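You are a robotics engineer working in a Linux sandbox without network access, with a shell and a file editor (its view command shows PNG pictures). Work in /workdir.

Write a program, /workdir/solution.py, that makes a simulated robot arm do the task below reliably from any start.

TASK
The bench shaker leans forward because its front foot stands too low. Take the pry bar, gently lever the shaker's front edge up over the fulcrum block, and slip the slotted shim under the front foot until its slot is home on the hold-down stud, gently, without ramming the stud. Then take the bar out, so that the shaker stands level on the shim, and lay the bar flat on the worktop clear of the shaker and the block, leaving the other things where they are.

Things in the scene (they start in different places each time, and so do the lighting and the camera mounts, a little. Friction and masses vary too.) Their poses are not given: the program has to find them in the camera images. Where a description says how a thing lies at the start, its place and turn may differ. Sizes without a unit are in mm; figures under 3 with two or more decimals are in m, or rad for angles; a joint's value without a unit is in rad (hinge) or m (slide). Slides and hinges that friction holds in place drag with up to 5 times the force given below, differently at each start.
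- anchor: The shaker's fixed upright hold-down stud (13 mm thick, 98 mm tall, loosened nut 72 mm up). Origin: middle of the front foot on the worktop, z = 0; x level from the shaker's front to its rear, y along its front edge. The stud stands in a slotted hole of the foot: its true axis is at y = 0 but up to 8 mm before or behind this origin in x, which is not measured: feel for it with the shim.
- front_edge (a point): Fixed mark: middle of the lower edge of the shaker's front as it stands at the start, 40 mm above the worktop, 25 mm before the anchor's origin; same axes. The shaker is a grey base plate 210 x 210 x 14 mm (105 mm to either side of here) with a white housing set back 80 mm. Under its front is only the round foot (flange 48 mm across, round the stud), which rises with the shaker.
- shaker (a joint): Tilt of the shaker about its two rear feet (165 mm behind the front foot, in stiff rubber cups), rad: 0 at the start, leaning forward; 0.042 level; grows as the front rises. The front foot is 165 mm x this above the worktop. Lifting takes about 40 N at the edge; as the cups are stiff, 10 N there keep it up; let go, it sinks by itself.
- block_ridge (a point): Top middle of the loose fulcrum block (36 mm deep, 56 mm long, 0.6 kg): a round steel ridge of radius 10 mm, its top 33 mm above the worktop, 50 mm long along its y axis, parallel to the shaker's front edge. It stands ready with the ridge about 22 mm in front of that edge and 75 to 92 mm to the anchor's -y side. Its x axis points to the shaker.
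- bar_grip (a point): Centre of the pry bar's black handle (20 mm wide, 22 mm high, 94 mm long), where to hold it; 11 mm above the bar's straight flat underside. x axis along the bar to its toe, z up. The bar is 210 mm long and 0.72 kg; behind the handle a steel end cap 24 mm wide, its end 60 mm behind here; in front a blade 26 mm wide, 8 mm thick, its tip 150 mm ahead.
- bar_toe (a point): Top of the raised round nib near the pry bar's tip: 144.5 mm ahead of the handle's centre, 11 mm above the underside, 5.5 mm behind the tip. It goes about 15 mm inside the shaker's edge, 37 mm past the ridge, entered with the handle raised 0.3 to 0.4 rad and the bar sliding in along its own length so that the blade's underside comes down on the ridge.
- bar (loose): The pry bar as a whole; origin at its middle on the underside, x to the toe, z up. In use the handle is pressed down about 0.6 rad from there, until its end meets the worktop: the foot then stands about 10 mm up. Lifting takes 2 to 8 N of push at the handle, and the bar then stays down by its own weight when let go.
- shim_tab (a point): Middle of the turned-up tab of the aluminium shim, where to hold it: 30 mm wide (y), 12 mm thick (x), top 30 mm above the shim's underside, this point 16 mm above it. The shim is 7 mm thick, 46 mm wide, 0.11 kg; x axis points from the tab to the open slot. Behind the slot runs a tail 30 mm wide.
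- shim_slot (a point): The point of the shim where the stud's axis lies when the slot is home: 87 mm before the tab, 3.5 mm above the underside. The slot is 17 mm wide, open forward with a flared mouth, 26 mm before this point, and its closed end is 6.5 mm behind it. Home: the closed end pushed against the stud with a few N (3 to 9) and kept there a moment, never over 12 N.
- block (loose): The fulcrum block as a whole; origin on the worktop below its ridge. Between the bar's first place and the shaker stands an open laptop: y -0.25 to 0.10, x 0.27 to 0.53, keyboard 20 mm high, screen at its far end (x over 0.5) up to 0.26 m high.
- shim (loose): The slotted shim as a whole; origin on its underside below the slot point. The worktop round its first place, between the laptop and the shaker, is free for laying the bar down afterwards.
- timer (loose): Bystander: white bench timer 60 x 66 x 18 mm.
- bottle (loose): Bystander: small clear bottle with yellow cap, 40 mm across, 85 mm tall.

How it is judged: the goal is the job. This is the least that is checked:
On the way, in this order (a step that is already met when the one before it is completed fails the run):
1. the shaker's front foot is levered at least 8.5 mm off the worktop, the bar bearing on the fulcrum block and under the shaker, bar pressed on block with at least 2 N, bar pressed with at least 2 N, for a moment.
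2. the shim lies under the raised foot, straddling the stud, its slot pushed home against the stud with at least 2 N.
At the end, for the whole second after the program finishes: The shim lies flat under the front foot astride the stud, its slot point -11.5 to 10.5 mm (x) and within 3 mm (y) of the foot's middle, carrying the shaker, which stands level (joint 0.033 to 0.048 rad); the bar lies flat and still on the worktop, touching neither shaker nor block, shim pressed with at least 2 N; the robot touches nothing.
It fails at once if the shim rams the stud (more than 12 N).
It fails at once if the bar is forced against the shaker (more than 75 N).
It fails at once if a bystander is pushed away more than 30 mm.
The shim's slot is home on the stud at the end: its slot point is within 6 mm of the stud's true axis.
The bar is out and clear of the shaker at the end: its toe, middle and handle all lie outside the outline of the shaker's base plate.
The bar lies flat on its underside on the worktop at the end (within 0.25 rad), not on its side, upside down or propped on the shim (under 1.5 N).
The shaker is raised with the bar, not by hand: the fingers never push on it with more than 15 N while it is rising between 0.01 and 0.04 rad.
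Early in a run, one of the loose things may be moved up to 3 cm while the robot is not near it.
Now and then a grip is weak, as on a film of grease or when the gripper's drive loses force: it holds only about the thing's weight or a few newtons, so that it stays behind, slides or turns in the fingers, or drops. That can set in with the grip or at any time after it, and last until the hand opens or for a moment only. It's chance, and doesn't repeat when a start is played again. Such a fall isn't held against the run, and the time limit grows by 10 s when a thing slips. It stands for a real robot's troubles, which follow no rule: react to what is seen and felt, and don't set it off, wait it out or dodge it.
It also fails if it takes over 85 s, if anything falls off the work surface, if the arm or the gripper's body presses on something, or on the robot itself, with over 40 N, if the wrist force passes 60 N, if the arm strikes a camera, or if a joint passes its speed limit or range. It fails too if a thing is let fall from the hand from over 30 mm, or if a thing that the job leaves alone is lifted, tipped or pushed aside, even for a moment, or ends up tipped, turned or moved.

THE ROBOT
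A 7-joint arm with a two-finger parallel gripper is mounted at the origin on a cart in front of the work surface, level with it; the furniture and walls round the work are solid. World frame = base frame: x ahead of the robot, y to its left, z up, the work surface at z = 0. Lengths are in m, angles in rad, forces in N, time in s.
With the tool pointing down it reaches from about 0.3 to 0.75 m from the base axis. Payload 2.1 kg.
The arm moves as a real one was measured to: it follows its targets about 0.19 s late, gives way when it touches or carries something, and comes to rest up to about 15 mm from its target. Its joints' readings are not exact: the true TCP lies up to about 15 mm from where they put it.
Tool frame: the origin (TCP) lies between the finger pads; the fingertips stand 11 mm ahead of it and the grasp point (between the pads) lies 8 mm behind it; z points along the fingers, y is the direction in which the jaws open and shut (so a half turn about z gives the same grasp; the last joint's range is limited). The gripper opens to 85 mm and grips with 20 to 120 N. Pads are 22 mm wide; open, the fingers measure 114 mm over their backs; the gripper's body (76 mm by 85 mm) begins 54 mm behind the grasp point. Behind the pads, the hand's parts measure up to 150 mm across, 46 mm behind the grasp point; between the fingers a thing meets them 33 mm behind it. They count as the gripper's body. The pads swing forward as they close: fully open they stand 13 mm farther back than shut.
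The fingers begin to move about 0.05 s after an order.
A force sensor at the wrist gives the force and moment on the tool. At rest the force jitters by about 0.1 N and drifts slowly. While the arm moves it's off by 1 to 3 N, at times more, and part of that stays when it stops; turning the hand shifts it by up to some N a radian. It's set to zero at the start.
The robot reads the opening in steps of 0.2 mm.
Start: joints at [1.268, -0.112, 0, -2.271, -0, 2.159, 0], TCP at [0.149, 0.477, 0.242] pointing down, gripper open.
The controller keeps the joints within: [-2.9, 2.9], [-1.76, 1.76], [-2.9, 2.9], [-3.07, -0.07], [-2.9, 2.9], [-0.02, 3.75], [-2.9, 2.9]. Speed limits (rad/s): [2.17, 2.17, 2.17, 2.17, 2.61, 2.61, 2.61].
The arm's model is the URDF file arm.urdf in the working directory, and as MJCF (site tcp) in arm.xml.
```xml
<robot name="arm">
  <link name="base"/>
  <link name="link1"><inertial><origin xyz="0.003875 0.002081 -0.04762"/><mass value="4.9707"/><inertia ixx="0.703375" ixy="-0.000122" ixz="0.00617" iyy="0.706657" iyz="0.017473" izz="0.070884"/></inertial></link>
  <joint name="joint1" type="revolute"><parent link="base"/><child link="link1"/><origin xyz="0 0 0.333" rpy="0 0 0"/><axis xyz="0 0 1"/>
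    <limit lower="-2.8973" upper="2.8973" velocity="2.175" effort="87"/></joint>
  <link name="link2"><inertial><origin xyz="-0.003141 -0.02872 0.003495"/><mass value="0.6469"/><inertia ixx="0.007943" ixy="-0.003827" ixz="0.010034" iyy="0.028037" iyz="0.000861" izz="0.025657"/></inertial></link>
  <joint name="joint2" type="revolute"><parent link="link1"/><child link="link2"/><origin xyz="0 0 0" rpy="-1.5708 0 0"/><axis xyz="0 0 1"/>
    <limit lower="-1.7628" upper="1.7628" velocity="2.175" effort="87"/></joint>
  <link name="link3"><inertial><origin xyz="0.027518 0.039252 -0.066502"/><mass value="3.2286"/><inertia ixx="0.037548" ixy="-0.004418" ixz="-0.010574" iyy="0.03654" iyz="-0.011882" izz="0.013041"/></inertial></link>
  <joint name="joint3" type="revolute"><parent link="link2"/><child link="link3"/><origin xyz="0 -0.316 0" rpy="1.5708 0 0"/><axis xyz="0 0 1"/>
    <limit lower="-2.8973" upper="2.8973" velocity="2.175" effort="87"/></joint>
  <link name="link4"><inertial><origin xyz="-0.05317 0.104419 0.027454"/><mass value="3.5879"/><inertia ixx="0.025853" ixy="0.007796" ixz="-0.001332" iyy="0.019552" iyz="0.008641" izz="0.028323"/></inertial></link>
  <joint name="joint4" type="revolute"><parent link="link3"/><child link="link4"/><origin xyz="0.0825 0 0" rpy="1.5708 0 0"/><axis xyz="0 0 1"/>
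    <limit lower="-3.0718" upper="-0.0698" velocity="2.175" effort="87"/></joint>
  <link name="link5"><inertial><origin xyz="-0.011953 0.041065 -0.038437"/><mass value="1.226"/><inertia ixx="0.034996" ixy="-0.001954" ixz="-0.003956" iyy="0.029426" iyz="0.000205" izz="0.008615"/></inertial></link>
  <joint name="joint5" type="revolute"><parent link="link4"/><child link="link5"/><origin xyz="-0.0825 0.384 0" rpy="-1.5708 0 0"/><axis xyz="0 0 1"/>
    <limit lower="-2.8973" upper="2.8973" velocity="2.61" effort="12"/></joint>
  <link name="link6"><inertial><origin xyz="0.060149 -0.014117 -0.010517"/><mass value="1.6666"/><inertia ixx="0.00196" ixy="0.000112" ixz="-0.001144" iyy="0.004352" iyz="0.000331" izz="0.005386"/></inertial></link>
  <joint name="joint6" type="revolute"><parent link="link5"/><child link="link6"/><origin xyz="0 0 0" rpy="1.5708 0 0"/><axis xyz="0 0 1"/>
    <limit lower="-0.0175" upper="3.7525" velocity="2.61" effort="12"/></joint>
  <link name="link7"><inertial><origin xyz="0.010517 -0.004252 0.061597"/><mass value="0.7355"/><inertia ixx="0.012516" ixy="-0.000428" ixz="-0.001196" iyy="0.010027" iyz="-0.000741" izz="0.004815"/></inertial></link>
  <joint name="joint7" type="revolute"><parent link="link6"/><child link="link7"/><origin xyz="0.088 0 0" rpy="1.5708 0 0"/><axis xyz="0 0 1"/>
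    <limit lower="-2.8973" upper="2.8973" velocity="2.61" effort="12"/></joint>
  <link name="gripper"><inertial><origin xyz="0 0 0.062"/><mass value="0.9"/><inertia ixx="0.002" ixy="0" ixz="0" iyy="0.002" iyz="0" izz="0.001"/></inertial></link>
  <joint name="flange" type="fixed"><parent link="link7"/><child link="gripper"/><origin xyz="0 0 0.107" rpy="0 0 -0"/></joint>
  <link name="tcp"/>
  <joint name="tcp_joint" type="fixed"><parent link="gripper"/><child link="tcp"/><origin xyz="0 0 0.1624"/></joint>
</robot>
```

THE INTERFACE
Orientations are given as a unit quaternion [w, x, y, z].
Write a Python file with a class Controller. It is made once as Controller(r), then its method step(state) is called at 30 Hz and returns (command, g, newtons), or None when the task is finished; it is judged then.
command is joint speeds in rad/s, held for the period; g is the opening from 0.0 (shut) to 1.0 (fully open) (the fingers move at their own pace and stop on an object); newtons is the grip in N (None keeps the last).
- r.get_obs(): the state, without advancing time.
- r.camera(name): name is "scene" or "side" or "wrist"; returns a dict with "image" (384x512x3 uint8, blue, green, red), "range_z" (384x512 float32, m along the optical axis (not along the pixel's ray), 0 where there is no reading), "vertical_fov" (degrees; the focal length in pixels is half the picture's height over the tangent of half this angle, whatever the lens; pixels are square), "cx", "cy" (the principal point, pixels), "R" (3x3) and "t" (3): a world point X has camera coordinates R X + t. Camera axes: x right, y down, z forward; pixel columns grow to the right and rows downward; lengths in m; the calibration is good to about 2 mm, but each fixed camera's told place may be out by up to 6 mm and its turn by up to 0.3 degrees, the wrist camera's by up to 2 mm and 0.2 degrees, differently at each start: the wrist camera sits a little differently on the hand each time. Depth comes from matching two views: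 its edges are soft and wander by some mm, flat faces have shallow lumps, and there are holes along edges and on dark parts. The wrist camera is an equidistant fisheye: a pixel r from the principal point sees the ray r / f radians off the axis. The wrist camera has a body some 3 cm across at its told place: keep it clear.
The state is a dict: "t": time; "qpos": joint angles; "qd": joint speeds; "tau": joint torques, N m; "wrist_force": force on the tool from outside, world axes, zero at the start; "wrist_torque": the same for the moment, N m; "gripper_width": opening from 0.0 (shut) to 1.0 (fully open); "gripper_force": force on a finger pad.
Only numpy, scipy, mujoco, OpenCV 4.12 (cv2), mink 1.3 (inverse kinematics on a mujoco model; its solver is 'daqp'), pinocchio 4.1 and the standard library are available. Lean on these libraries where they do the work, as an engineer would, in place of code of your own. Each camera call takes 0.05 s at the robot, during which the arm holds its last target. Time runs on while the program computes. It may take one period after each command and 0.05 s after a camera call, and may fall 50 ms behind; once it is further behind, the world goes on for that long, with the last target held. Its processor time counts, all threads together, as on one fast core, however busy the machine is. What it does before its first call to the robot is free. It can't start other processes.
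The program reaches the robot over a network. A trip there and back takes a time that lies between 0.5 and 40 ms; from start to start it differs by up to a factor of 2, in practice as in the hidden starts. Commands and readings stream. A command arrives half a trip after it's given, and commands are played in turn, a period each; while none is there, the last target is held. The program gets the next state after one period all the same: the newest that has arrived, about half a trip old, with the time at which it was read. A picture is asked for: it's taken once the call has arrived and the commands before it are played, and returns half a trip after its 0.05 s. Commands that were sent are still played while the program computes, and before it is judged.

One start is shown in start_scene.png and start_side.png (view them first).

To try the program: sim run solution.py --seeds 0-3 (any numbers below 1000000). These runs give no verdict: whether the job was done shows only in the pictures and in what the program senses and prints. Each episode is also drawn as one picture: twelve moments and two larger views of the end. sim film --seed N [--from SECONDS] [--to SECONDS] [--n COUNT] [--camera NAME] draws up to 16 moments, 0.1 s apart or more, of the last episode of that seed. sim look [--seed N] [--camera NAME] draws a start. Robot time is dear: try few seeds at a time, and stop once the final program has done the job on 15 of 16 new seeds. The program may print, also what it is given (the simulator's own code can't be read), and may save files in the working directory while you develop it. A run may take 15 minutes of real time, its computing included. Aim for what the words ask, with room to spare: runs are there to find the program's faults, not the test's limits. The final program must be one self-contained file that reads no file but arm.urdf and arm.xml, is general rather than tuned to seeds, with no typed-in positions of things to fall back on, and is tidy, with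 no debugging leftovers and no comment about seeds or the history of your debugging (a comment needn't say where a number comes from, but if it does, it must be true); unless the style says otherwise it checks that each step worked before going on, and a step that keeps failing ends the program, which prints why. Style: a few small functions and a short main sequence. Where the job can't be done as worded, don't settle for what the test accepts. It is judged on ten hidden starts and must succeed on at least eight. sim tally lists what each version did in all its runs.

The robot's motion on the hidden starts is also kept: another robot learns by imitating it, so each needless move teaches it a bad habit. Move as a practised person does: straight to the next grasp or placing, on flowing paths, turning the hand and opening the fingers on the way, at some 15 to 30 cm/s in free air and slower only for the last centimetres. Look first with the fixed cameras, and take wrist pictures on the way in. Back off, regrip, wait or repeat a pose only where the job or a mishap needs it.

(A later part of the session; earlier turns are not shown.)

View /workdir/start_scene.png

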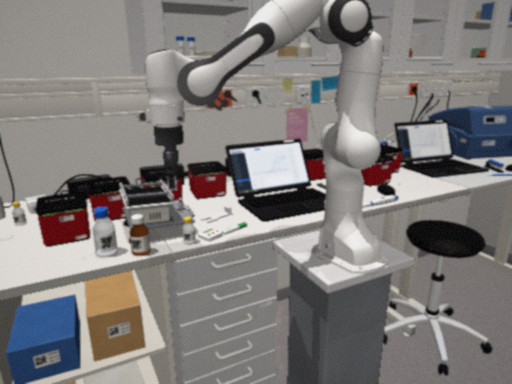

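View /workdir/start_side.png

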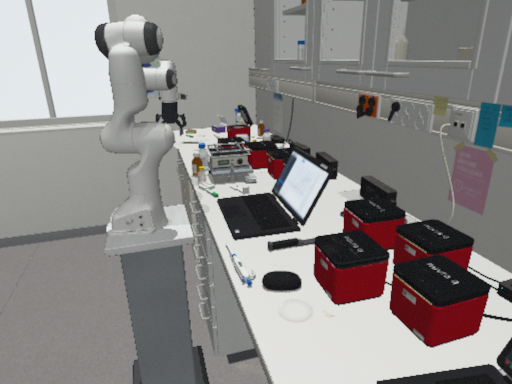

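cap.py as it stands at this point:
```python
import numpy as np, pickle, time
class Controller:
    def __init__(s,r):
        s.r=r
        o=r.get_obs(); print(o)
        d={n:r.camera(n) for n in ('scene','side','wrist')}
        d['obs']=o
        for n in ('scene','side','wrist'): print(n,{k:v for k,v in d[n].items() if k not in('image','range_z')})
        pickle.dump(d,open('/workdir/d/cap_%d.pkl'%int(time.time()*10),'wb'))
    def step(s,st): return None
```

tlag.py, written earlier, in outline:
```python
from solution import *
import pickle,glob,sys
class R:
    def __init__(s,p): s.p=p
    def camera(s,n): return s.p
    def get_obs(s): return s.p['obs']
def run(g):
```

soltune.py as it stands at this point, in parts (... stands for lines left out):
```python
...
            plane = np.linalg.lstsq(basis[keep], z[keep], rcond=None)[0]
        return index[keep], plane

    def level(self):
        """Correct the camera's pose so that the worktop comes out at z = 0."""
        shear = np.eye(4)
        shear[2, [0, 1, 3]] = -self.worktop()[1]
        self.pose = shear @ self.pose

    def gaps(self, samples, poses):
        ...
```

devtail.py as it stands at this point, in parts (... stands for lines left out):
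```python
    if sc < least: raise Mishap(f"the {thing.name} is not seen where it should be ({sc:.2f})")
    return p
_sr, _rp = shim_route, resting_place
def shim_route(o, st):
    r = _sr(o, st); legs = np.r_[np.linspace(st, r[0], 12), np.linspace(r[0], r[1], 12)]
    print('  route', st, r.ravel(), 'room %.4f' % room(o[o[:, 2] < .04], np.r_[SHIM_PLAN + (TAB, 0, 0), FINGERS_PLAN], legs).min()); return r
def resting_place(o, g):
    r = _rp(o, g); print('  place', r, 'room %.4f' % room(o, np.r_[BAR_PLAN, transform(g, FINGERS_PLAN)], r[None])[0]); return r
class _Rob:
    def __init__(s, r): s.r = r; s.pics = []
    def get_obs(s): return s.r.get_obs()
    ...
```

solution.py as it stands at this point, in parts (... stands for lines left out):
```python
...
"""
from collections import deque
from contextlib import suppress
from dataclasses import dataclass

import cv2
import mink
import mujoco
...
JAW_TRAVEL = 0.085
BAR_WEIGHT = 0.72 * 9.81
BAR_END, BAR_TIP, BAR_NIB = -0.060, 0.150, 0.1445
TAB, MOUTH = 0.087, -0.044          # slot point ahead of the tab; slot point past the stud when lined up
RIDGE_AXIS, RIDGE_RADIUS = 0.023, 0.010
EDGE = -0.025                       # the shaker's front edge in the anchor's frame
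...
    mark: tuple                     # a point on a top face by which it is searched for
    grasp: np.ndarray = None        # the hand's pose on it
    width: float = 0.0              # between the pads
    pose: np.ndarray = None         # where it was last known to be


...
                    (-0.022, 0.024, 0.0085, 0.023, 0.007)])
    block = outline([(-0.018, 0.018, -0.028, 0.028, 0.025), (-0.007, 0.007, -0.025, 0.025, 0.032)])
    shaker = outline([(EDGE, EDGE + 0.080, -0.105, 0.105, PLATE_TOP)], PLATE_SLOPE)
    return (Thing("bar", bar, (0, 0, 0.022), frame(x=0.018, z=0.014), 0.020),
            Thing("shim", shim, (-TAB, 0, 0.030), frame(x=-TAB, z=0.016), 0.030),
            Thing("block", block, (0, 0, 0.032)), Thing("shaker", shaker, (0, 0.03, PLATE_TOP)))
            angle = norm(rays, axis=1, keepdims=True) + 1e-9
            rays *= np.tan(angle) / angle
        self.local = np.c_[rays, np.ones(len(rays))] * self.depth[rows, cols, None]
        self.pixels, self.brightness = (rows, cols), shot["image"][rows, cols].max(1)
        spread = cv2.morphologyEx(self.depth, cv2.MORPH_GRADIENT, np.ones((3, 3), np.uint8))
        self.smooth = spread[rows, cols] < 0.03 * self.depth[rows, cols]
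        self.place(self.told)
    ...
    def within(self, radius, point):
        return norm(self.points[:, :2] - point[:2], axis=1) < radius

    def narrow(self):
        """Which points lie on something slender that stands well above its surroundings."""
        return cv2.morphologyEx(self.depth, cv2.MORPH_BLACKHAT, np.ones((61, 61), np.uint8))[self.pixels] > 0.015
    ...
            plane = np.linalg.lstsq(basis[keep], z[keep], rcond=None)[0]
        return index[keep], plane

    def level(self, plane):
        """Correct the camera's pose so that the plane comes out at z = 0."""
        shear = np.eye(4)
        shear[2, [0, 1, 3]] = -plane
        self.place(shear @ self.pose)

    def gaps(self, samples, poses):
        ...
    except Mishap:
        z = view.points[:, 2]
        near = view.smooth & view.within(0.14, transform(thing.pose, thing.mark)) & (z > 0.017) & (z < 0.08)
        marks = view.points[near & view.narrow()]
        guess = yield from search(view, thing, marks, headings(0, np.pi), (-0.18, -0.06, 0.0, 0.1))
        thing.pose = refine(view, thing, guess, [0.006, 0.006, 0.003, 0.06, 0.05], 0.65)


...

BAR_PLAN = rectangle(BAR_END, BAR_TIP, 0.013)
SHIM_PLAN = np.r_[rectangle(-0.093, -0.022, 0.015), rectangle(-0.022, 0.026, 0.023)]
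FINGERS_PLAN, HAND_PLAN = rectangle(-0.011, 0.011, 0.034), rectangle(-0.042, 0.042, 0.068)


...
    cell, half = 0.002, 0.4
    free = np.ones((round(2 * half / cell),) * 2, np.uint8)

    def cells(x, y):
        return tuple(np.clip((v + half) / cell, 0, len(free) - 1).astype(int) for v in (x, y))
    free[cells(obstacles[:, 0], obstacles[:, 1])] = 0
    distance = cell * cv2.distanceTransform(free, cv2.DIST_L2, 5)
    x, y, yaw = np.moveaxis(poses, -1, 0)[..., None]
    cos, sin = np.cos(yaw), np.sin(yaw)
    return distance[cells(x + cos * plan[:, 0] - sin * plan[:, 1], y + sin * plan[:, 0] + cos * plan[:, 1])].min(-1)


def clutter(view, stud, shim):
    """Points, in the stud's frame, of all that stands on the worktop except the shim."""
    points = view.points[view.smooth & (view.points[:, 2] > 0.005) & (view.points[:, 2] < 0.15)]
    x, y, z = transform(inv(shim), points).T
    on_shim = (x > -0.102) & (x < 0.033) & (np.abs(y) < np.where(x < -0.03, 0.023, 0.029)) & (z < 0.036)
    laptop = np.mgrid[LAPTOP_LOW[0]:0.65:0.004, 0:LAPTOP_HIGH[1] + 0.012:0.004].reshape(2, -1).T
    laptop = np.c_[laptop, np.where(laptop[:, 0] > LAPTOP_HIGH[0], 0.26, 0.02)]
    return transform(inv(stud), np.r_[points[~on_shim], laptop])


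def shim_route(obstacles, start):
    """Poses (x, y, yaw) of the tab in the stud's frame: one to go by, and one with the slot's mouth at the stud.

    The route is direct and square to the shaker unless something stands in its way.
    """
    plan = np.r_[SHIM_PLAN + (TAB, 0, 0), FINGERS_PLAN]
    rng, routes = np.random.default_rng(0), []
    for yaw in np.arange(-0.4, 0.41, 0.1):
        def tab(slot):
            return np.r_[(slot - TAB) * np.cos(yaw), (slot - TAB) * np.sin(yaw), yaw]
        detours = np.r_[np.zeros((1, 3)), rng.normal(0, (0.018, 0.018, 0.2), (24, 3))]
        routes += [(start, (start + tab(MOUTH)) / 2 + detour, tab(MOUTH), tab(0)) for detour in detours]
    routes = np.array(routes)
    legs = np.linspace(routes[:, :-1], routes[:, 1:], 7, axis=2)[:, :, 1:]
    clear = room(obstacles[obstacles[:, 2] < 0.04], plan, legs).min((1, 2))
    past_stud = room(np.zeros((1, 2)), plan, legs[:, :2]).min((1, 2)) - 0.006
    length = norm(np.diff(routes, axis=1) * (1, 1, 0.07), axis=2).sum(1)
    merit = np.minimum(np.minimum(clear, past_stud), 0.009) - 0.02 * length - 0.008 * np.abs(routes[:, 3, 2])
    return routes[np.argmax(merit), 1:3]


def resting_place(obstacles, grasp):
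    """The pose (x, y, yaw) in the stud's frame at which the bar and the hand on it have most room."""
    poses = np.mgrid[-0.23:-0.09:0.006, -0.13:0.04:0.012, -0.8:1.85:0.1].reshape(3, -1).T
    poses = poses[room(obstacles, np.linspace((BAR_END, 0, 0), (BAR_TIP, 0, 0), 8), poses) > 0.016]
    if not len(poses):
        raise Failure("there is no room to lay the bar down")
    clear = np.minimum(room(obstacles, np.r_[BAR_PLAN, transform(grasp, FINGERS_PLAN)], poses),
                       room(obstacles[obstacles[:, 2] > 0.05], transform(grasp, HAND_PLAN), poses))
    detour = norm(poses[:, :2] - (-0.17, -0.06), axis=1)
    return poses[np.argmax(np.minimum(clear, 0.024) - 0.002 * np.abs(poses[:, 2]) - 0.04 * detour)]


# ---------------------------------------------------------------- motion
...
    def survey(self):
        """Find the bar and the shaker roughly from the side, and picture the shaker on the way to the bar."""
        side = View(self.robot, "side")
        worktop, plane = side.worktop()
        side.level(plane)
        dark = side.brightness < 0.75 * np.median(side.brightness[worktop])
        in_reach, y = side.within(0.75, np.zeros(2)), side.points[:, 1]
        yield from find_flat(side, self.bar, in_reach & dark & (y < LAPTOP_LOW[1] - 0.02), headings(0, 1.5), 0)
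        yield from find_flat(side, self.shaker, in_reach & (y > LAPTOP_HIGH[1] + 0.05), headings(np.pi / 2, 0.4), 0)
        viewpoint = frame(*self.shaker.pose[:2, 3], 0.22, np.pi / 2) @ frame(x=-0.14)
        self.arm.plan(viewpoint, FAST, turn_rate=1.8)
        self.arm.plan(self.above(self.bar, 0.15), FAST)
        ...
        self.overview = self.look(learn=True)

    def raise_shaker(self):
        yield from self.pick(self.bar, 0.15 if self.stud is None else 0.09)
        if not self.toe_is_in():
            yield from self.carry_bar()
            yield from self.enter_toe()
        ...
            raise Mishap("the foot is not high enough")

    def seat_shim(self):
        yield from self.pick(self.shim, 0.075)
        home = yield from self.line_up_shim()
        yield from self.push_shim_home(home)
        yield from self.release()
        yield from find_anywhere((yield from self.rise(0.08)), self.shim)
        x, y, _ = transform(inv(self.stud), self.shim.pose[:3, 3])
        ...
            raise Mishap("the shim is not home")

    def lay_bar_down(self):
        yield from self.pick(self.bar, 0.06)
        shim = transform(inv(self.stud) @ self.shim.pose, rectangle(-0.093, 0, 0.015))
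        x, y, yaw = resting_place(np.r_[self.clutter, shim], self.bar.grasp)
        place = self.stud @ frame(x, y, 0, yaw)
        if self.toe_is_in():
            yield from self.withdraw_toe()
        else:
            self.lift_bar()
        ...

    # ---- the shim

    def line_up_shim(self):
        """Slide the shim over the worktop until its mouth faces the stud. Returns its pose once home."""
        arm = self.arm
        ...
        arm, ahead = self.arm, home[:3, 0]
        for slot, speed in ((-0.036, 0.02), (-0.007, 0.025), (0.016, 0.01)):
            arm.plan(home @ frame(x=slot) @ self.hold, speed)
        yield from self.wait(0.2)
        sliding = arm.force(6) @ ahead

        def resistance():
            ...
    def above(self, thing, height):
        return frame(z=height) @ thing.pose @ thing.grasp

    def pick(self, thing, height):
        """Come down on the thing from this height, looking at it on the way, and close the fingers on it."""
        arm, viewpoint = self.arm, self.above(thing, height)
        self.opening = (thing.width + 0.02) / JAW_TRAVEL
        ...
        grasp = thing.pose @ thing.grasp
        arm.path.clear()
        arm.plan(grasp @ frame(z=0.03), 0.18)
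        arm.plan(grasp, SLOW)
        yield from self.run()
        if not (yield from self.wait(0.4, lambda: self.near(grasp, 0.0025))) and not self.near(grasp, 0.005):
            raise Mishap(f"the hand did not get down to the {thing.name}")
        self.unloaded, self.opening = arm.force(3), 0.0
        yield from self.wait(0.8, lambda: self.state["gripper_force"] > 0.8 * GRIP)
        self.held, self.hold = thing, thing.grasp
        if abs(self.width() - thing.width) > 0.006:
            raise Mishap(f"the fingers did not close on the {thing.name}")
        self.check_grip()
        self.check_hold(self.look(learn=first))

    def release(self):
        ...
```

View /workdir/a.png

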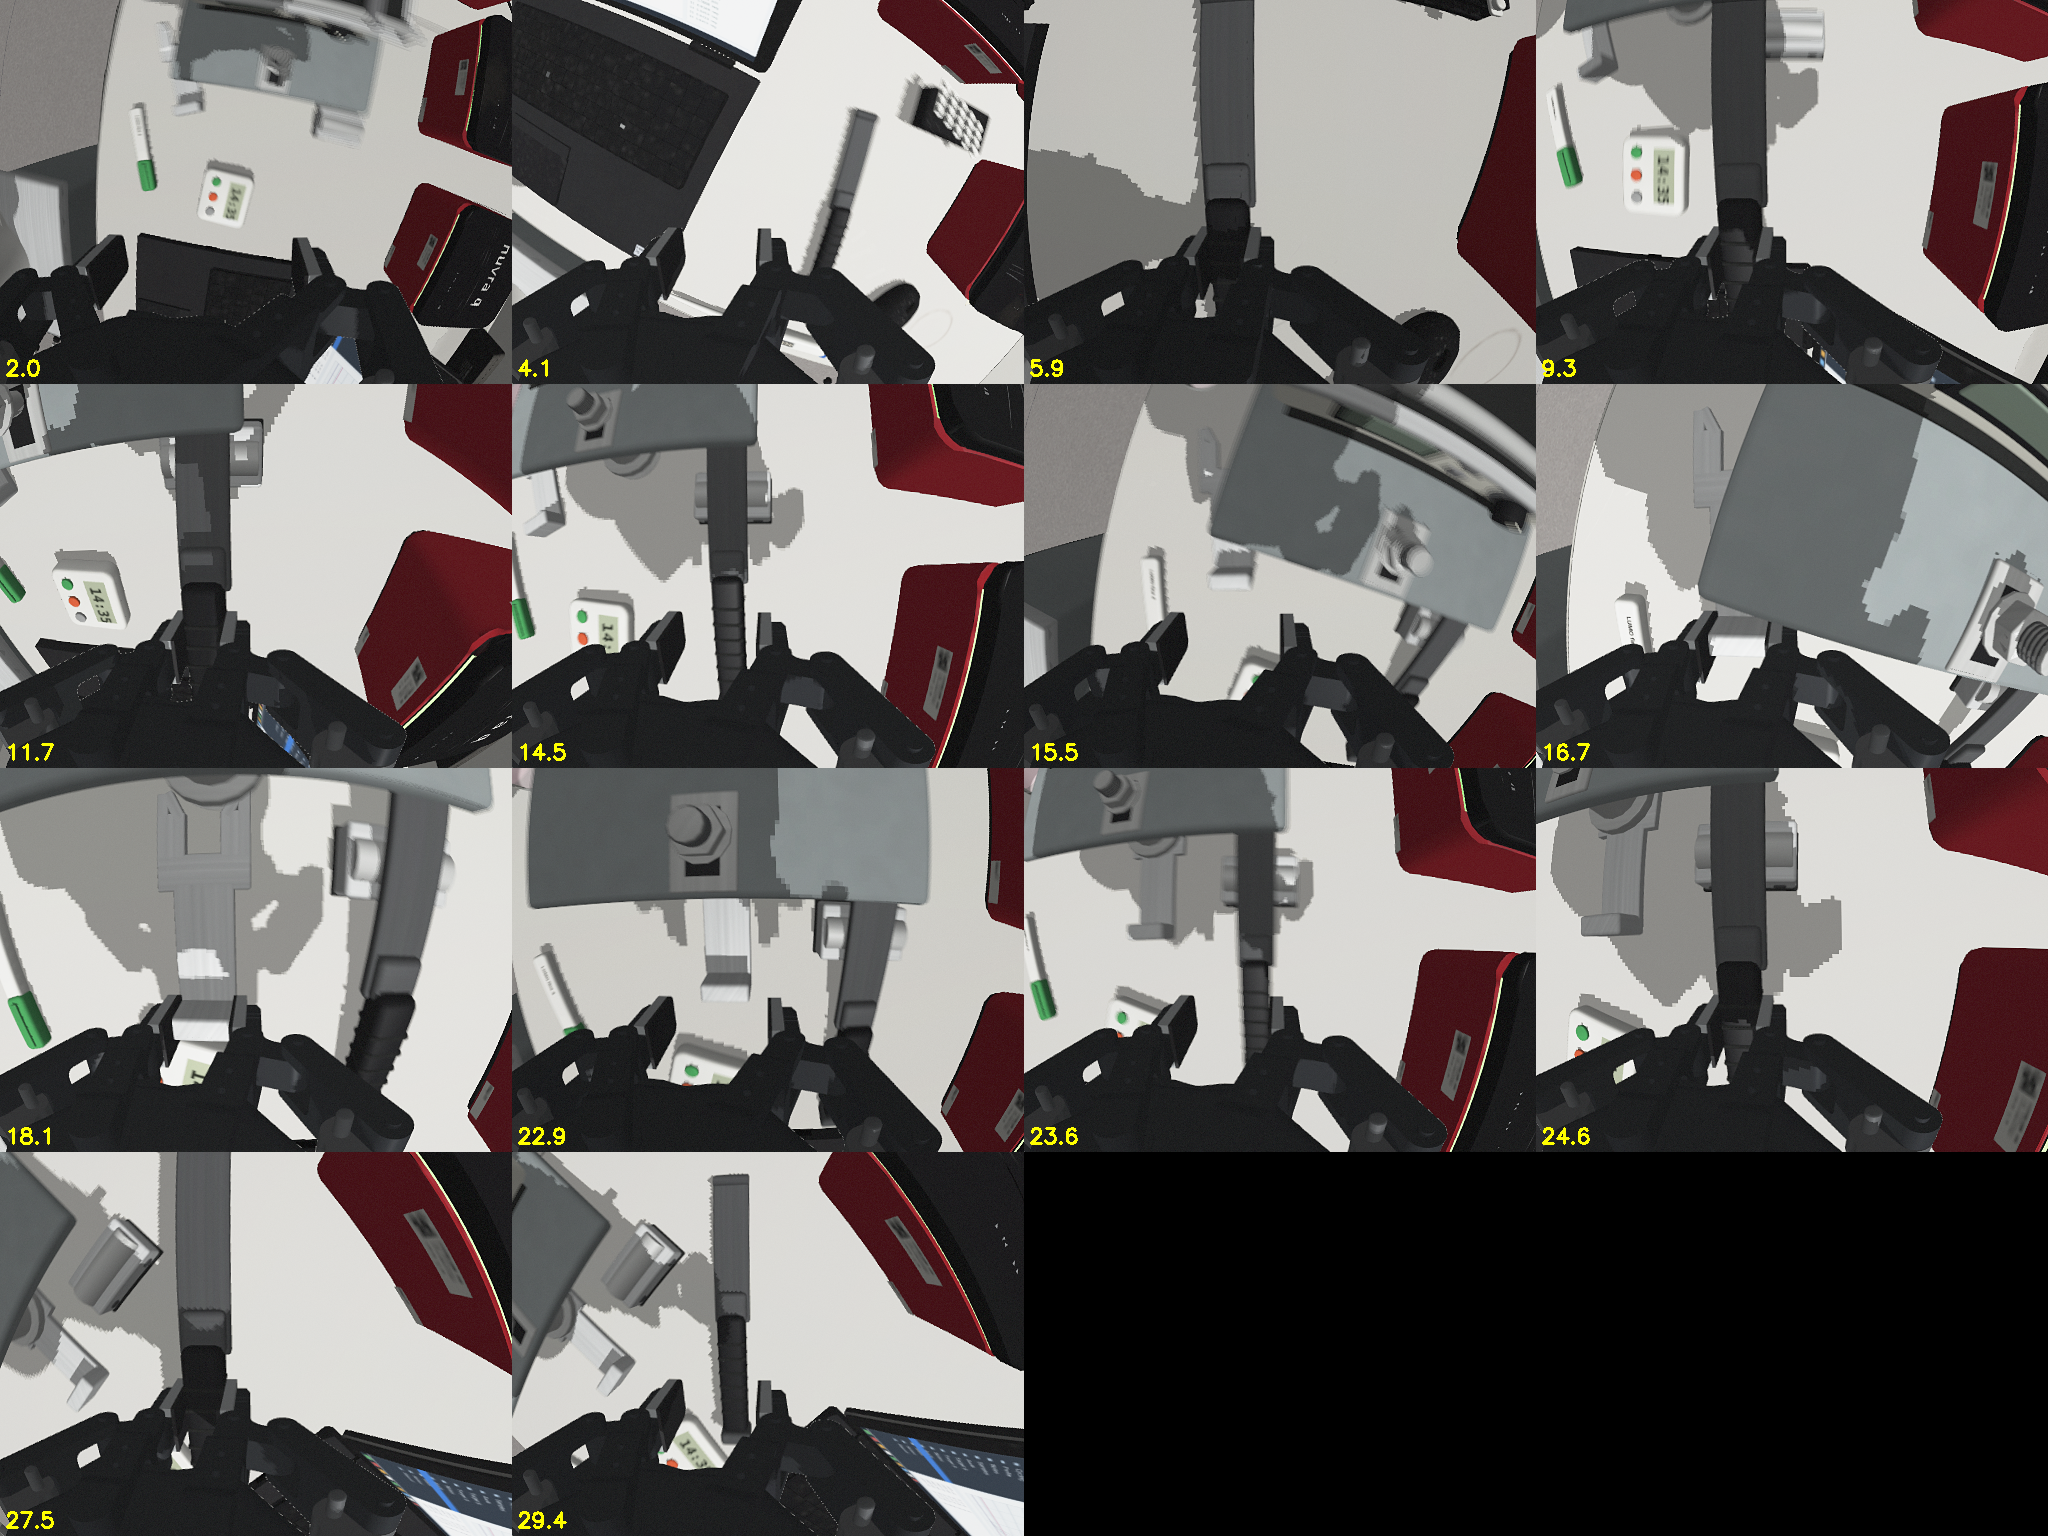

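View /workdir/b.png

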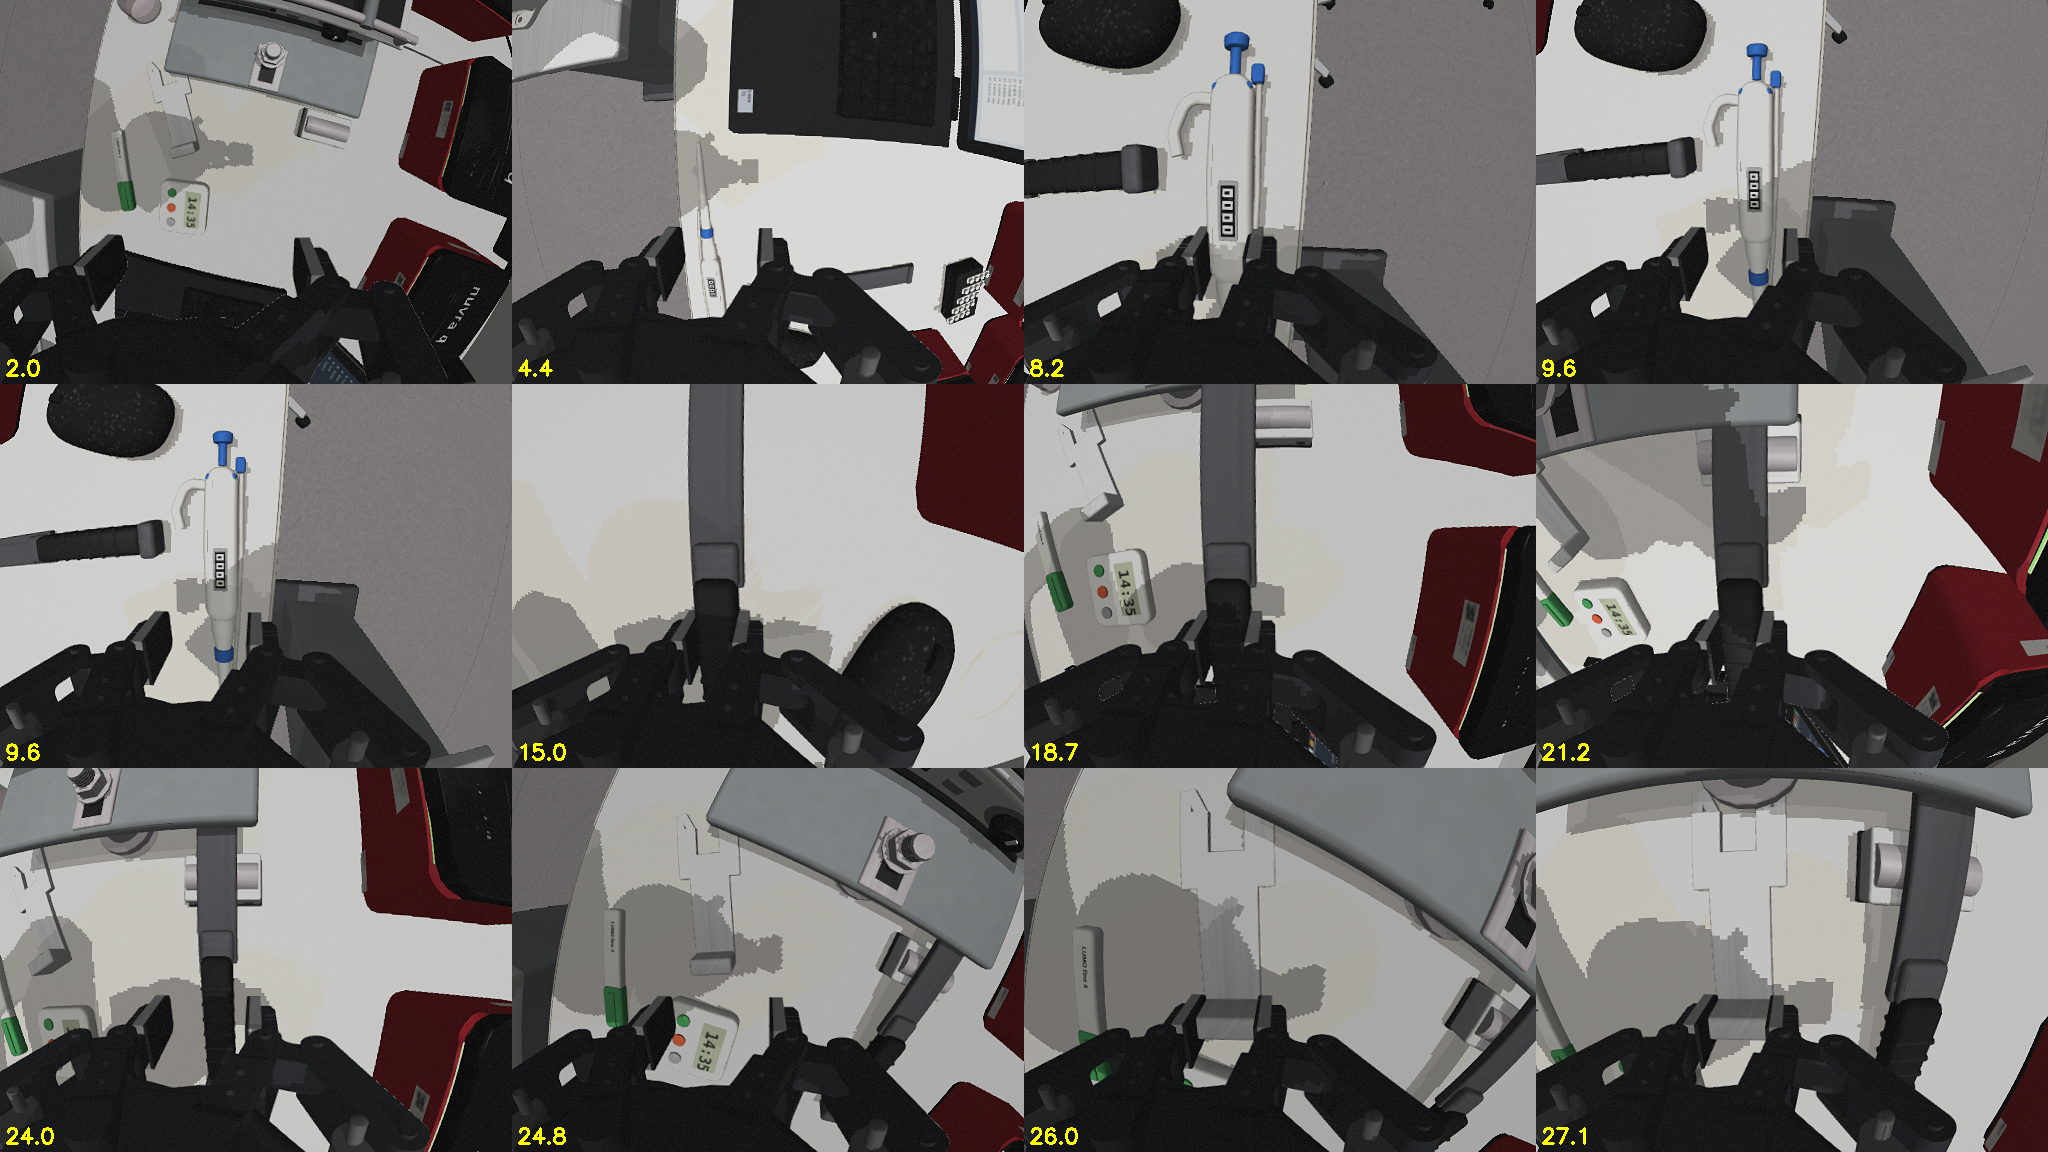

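```bash
cd /workdir; python - <<'E'
s=open('solution.py').read()
def rep(a,b,n=1):
    global s
    assert s.count(a)>=1,a
    s=s.replace(a,b)
a=s.index("def shim_route(");b=s.index("def resting_place")
s=s[:a]+'''def shim_route(obstacles, start):
    """Five poses (x, y, yaw) of the shim in the stud's frame: on the way, mouth at the stud, astride it twice, home.

    The route is direct and square to the shaker if nothing is in the way. Otherwise it makes a detour, or the shim
    goes on aslant and is turned about the stud.
    """
    def facing(yaw, slot):
        return np.array([slot * np.cos(yaw), slot * np.sin(yaw), yaw])

    def clearance(*poses):
        path = np.concatenate([np.linspace(a, b, 7)[1:] for a, b in pairwise(np.broadcast_arrays(*poses))])
        low = room(low_things, np.r_[SHIM_PLAN, FINGERS_PLAN - (TAB, 0, 0)], path)
        return np.minimum(low, room(high_things, KNUCKLES_PLAN - (TAB, 0, 0), path)).min(0), path

    low_things, high_things = (distance_map(obstacles[pick]) for pick in (obstacles[:, 2] < 0.04, obstacles[:, 2] > 0.04))
    stud, routes = distance_map(np.zeros((1, 2))), []
    detours = np.r_[np.zeros((1, 3)), np.random.default_rng(0).normal(0, (0.02, 0.02, 0.25), (30, 3))]
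    for slant in np.linspace(-0.9, 0.3, 13):
        mouth = facing(slant, MOUTH)
        vias = (start + mouth) / 2 + detours
        clear, path = clearance(start, vias, mouth)
        clear = np.minimum(clear, room(stud, SHIM_PLAN, path).min(0) - 0.006)
        length = norm((vias - start) * (1, 1, 0.07), axis=1) + norm((vias - mouth) * (1, 1, 0.07), axis=1)
        for final in (0, slant / 2):
            ending = [mouth, facing(slant, ASTRIDE), facing(final, ASTRIDE), facing(final, 0)]
            merit = np.minimum(clear, min(clearance(*ending)[0], 0.008)) - 0.02 * length
            routes.append((merit.max() - 0.004 * (abs(slant) + abs(final)), [vias[np.argmax(merit)], *ending]))
        yield
    return max(routes, key=lambda route: route[0])[1]


'''+s[b:]
a=s.index("def room(");b=s.index("def clutter")
s=s[:a]+'''def cells(x, y):
    return tuple(np.clip(v / CELL + CELLS / 2, 0, CELLS - 1).astype(int) for v in (x, y))


def distance_map(points):
    free = np.ones((CELLS, CELLS), np.uint8)
    free[cells(points[:, 0], points[:, 1])] = 0
    return CELL * cv2.distanceTransform(free, cv2.DIST_L2, 5)


def room(distances, plan, poses):
    """The least distance on the map under a plan view put at each of the poses (x, y, yaw)."""
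    x, y, yaw = np.moveaxis(poses, -1, 0)[..., None]
    cos, sin = np.cos(yaw), np.sin(yaw)
    return distances[cells(x + cos * plan[:, 0] - sin * plan[:, 1], y + sin * plan[:, 0] + cos * plan[:, 1])].min(-1)


'''+s[b:]
rep("FINGERS_PLAN, HAND_PLAN = rectangle(-0.011, 0.011, 0.034), rectangle(-0.042, 0.042, 0.068)","FINGERS_PLAN, KNUCKLES_PLAN = rectangle(-0.011, 0.011, 0.032), rectangle(-0.015, 0.015, 0.058)\nHAND_PLAN = rectangle(-0.042, 0.042, 0.068)\nCELL, CELLS = 0.002, 400")
rep("    poses = poses[room(obstacles, np.linspace","    anything, tall = distance_map(obstacles), distance_map(obstacles[obstacles[:, 2] > 0.05])\n    poses = poses[room(anything, np.linspace")
rep("room(obstacles, np.r_[BAR_PLAN","room(anything, np.r_[BAR_PLAN");rep("room(obstacles[obstacles[:, 2] > 0.05], ","room(tall, ")
rep("TAB, MOUTH = 0.087, -0.044          # slot point ahead of the tab; slot point past the stud when lined up","TAB = 0.087                         # from the shim's tab to its slot point\nMOUTH, ASTRIDE = -0.042, -0.018     # the slot point past the stud when lined up, and when the stud is in the slot")
rep("from dataclasses import dataclass\n","from dataclasses import dataclass\nfrom itertools import pairwise\n")
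a=s.index("    def line_up_shim(self");b=s.index("        yield from self.wait(0.2)\n        sliding")
s=s[:a]+'''    def plan_shim(self, pose, speed, turn_rate):
        x, y, yaw = pose
        self.arm.plan(self.stud @ frame(x, y, 0, yaw) @ self.hold, speed, turn_rate, pivot=inv(self.hold))

    def line_up_shim(self, via, mouth):
        """Slide the shim over the worktop until its mouth faces the stud."""
        self.arm.soft, self.arm.push = [UP], -1.5 * UP
        self.plan_shim(via, 0.1, 0.8)
        self.plan_shim(mouth, 0.07, 0.6)
        self.plan_shim(mouth * (0.93, 0.93, 1), 0.015, 0.6)
        yield from self.run(lambda: not self.arm.path, self.check_grip)
        self.check_hold(self.look())

    def push_shim_home(self, astride, squared, home):
        """Slide the slot onto the stud until that is felt, then keep it pressed there a moment."""
        arm, forward = self.arm, np.array([np.cos(home[2]), np.sin(home[2]), 0])
        ahead = self.stud[:3, :3] @ forward
        self.plan_shim(astride, 0.025, 0.4)
        self.plan_shim(squared, 0.025, 0.4)
        self.plan_shim(home - 0.007 * forward, 0.025, 0.4)
        self.plan_shim(home + 0.016 * forward, 0.011, 0.4)
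'''+s[b:]
rep('''        yield from self.pick(self.shim, 0.075)
        home = yield from self.line_up_shim()
        yield from self.push_shim_home(home)
''','''        yield from self.reach_for(self.shim, 0.075)
        bar = transform(inv(self.stud) @ self.bar.pose, BAR_PLAN) * (1, 1, 0)
        route = yield from shim_route(np.r_[self.clutter, bar], coords(inv(self.stud) @ self.shim.pose)[[0, 1, 3]])
        yield from self.grasp(self.shim)
        yield from self.line_up_shim(*route[:2])
        yield from self.push_shim_home(*route[2:])
''')
rep('''        yield from self.pick(self.bar, 0.15 if self.stud is None else 0.09)
''','''        yield from self.reach_for(self.bar, 0.15 if self.stud is None else 0.09)
        yield from self.grasp(self.bar)
''')
rep("        yield from self.pick(self.bar, 0.06)\n","        yield from self.reach_for(self.bar, 0.06)\n        yield\n")
rep('''        place = self.stud @ frame(x, y, 0, yaw)
''','''        place = self.stud @ frame(x, y, 0, yaw)
        yield from self.grasp(self.bar)
''')
rep('''    def pick(self, thing, height):
        """Come down on the thing from this height, looking at it on the way, and close the fingers on it."""''','''    def reach_for(self, thing, height):
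        """Go over the thing at this height, look at it in passing, and queue the way down to it."""''')
rep('''        arm.plan(grasp, SLOW)
        yield from self.run()
''','''        arm.plan(grasp, SLOW)

    def grasp(self, thing):
        """Finish the way down to the thing and close the fingers on it."""
        arm, grasp = self.arm, thing.pose @ thing.grasp
        yield from self.run()
''')
rep("self.check_hold(self.look(learn=first))","self.check_hold(self.look(learn=self.stud is None))")
# darkness
rep('''        self.pixels, self.brightness = (rows, cols), shot["image"][rows, cols].max(1)
''','''        self.pixels, self.grey = (rows, cols), cv2.cvtColor(shot["image"], cv2.COLOR_BGR2GRAY)
''')
rep('''    def narrow(self):''','''    def dark(self):
        """Which pixels are much darker than the worktop."""
        return self.grey < 0.65 * np.median(self.grey[self.pixels][self.worktop()[0]])

    def narrow(self):''')
rep('''    def level(self, plane):
        """Correct the camera's pose so that the plane comes out at z = 0."""
        shear = np.eye(4)
        shear[2, [0, 1, 3]] = -plane
''','''    def level(self):
        """Correct the camera's pose so that the worktop comes out at z = 0."""
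        shear = np.eye(4)
        shear[2, [0, 1, 3]] = -self.worktop()[1]
''')
a=s.index("        worktop, plane = side.worktop()");b=s.index("        viewpoint = frame(*self.shaker")
s=s[:a]+'''        side.level()
        in_reach, y, dark = side.within(0.75, np.zeros(2)), side.points[:, 1], side.dark()
        yield from find_flat(side, self.shaker, in_reach & (y > LAPTOP_HIGH[1] + 0.05), headings(np.pi / 2, 0.4), 0.3)
        side.depth = np.where(dark, side.depth, side.depth + 1)     # the bar is dark: see through all that is light
        right = in_reach & dark[side.pixels] & (y < LAPTOP_LOW[1] - 0.02)
        yield from find_flat(side, self.bar, right, headings(0, 1.5), 0.3)
'''+s[b:]
rep("marks = view.points[near & view.narrow()]","marks = view.points[near & view.narrow() & (view.dark()[view.pixels] if thing.black else True)]")
rep("    pose: np.ndarray = None  ","    black: bool = False             # whether the mark's face is\n    pose: np.ndarray = None  ")
rep("z=0.014), 0.020)","z=0.014), 0.020, black=True)")
rep("0.06, 0.05], 0.65)","0.06, 0.05], 0.78)")
open('solution.py','w').write(s)
s=open('devtail.py').read()
a=s.index("def shim_route");b=s.index("class _Rob")
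s=s[:a]+'''def shim_route(o, st):
    r = yield from _sr(o, st); legs = np.concatenate([np.linspace(a, b, 12) for a, b in pairwise([st] + r)])
    print('  route', st, r[0], r[1], r[-1][2], 'room %.4f' % room(distance_map(o[o[:, 2] < .04]), np.r_[SHIM_PLAN, FINGERS_PLAN - (TAB, 0, 0)], legs).min()); return r
def resting_place(o, g):
    r = _rp(o, g); print('  place', r, 'room %.4f' % room(distance_map(o), np.r_[BAR_PLAN, transform(g, FINGERS_PLAN)], r[None])[0]); return r
'''+s[b:]
open('devtail.py','w').write(s)
E
sim run cap.py --seeds 10,11,13,17,23,33,35,41 >/dev/null
cat > tside.py <<'E'
from tlag import *
import time
np.set_printoptions(precision=3)
S=[(pickle.load(open(f,'rb'))['side'],None) for f in sorted(glob.glob('d/cap*'))]
for f in sorted(glob.glob('d/run*'))[2:]:
    log,pics,_=pickle.load(open(f,'rb'));h=[l for l in log if 'carry' in l['ph']][0];S.append((pics[1],h['hand']@inv(h['hold'])))
ims=[]
for p,true in S:
    p['obs']={'qpos':0};side=View(R(p),'side');side.level()
    in_reach,y,dark=side.within(.75,np.zeros(2)),side.points[:,1],side.dark()
    run(find_flat(side,shaker,in_reach&(y>.15),headings(np.pi/2,.4),-9));a=side.agreement(shaker.samples,shaker.pose)
    side.depth=np.where(dark,side.depth,side.depth+1)
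    run(find_flat(side,bar,in_reach&dark[side.pixels]&(y<-.27),headings(0,1.5),-9))
    print(coords(shaker.pose)[[0,1,3]],'%.2f'%a,coords(bar.pose)[[0,1,3]],'%.2f'%side.agreement(bar.samples,bar.pose),'' if true is None else coords(true)[[0,1,3]])
    im=cv2.resize(p['image'],None,fx=2,fy=2)
    for x,c in((BAR_END,(0,0,255)),(BAR_TIP,(0,255,0))):
        X=transform(inv(side.pose)@bar.pose,(x,0,.01));cv2.circle(im,tuple((2*(X[:2]/X[2]*side.focal+side.centre)).astype(int).tolist()),4,c,-1)
    ims.append(im[420:620,420:740])
cv2.imwrite('a.png',np.vstack([np.hstack(ims[i:i+5]) for i in range(0,20,5)]))
import solution
log,_,k=pickle.load(open(glob.glob('d/run*223200*')[0],'rb'))
g=shim_route(k['clutter'],np.array([-0.0589+.087*np.cos(.326),0.0898+.087*np.sin(.326),.326]));t=time.time()
try:
    while 1: next(g)
except StopIteration as e: print(e.value,time.time()-t)
E
python tside.py
```

View /workdir/a.png

```text
[0.428 0.391 1.445] 0.77 [ 0.365 -0.418  0.232] 0.72 
[0.460 0.407 1.692] 0.77 [ 0.386 -0.362  0.284] 0.69 
[0.424 0.401 1.423] 0.70 [ 0.422 -0.373  0.361] 0.73 
[0.410 0.358 1.244] 0.75 [ 0.406 -0.421  0.356] 0.46 
[0.432 0.361 1.573] 0.77 [ 0.409 -0.337  0.278] 0.65 
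[0.439 0.390 1.414] 0.73 [ 0.442 -0.517 -1.524] 0.34 
[0.413 0.398 1.286] 0.74 [ 0.380 -0.437  0.361] 0.57 
[0.447 0.335 1.664] 0.76 [ 0.432 -0.382  0.535] 0.68 
[0.430 0.397 1.329] 0.76 [ 0.396 -0.354  0.199] 0.63 
[0.433 0.365 1.457] 0.74 [ 0.368 -0.367 -0.009] 0.70 
[0.460 0.407 1.692] 0.77 [ 0.386 -0.362  0.284] 0.69 [ 0.370 -0.378  0.319]
[0.428 0.391 1.445] 0.77 [ 0.365 -0.418  0.232] 0.72 [ 0.345 -0.411  0.278]
[0.424 0.401 1.423] 0.70 [ 0.422 -0.373  0.361] 0.73 [ 0.416 -0.374  0.328]
[0.424 0.374 1.539] 0.76 [ 0.383 -0.368  0.011] 0.70 [ 0.375 -0.342 -0.020]
[0.424 0.374 1.539] 0.76 [ 0.383 -0.368  0.011] 0.70 [ 0.377 -0.342 -0.015]
[0.423 0.353 1.521] 0.74 [ 0.378 -0.412  0.239] 0.57 [ 0.398 -0.401  0.267]
[0.436 0.404 1.574] 0.80 [ 0.378 -0.363  0.283] 0.69 [ 0.357 -0.372  0.299]
[0.451 0.388 1.664] 0.74 [ 0.355 -0.436  0.180] 0.42 [ 0.352 -0.436  0.122]
Traceback (most recent call last):
  File "/workdir/tside.py", line 19, in <module>
    cv2.imwrite('a.png',np.vstack([np.hstack(ims[i:i+5]) for i in range(0,20,5)]))
                        ~~~~~~~~~^^^^^^^^^^^^^^^^^^^^^^^^^^^^^^^^^^^^^^^^^^^^^^^^
ValueError: all the input array dimensions except for the concatenation axis must match exactly, but along dimension 1, the array at index 0 has size 1600 and the array at index 3 has size 960
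```

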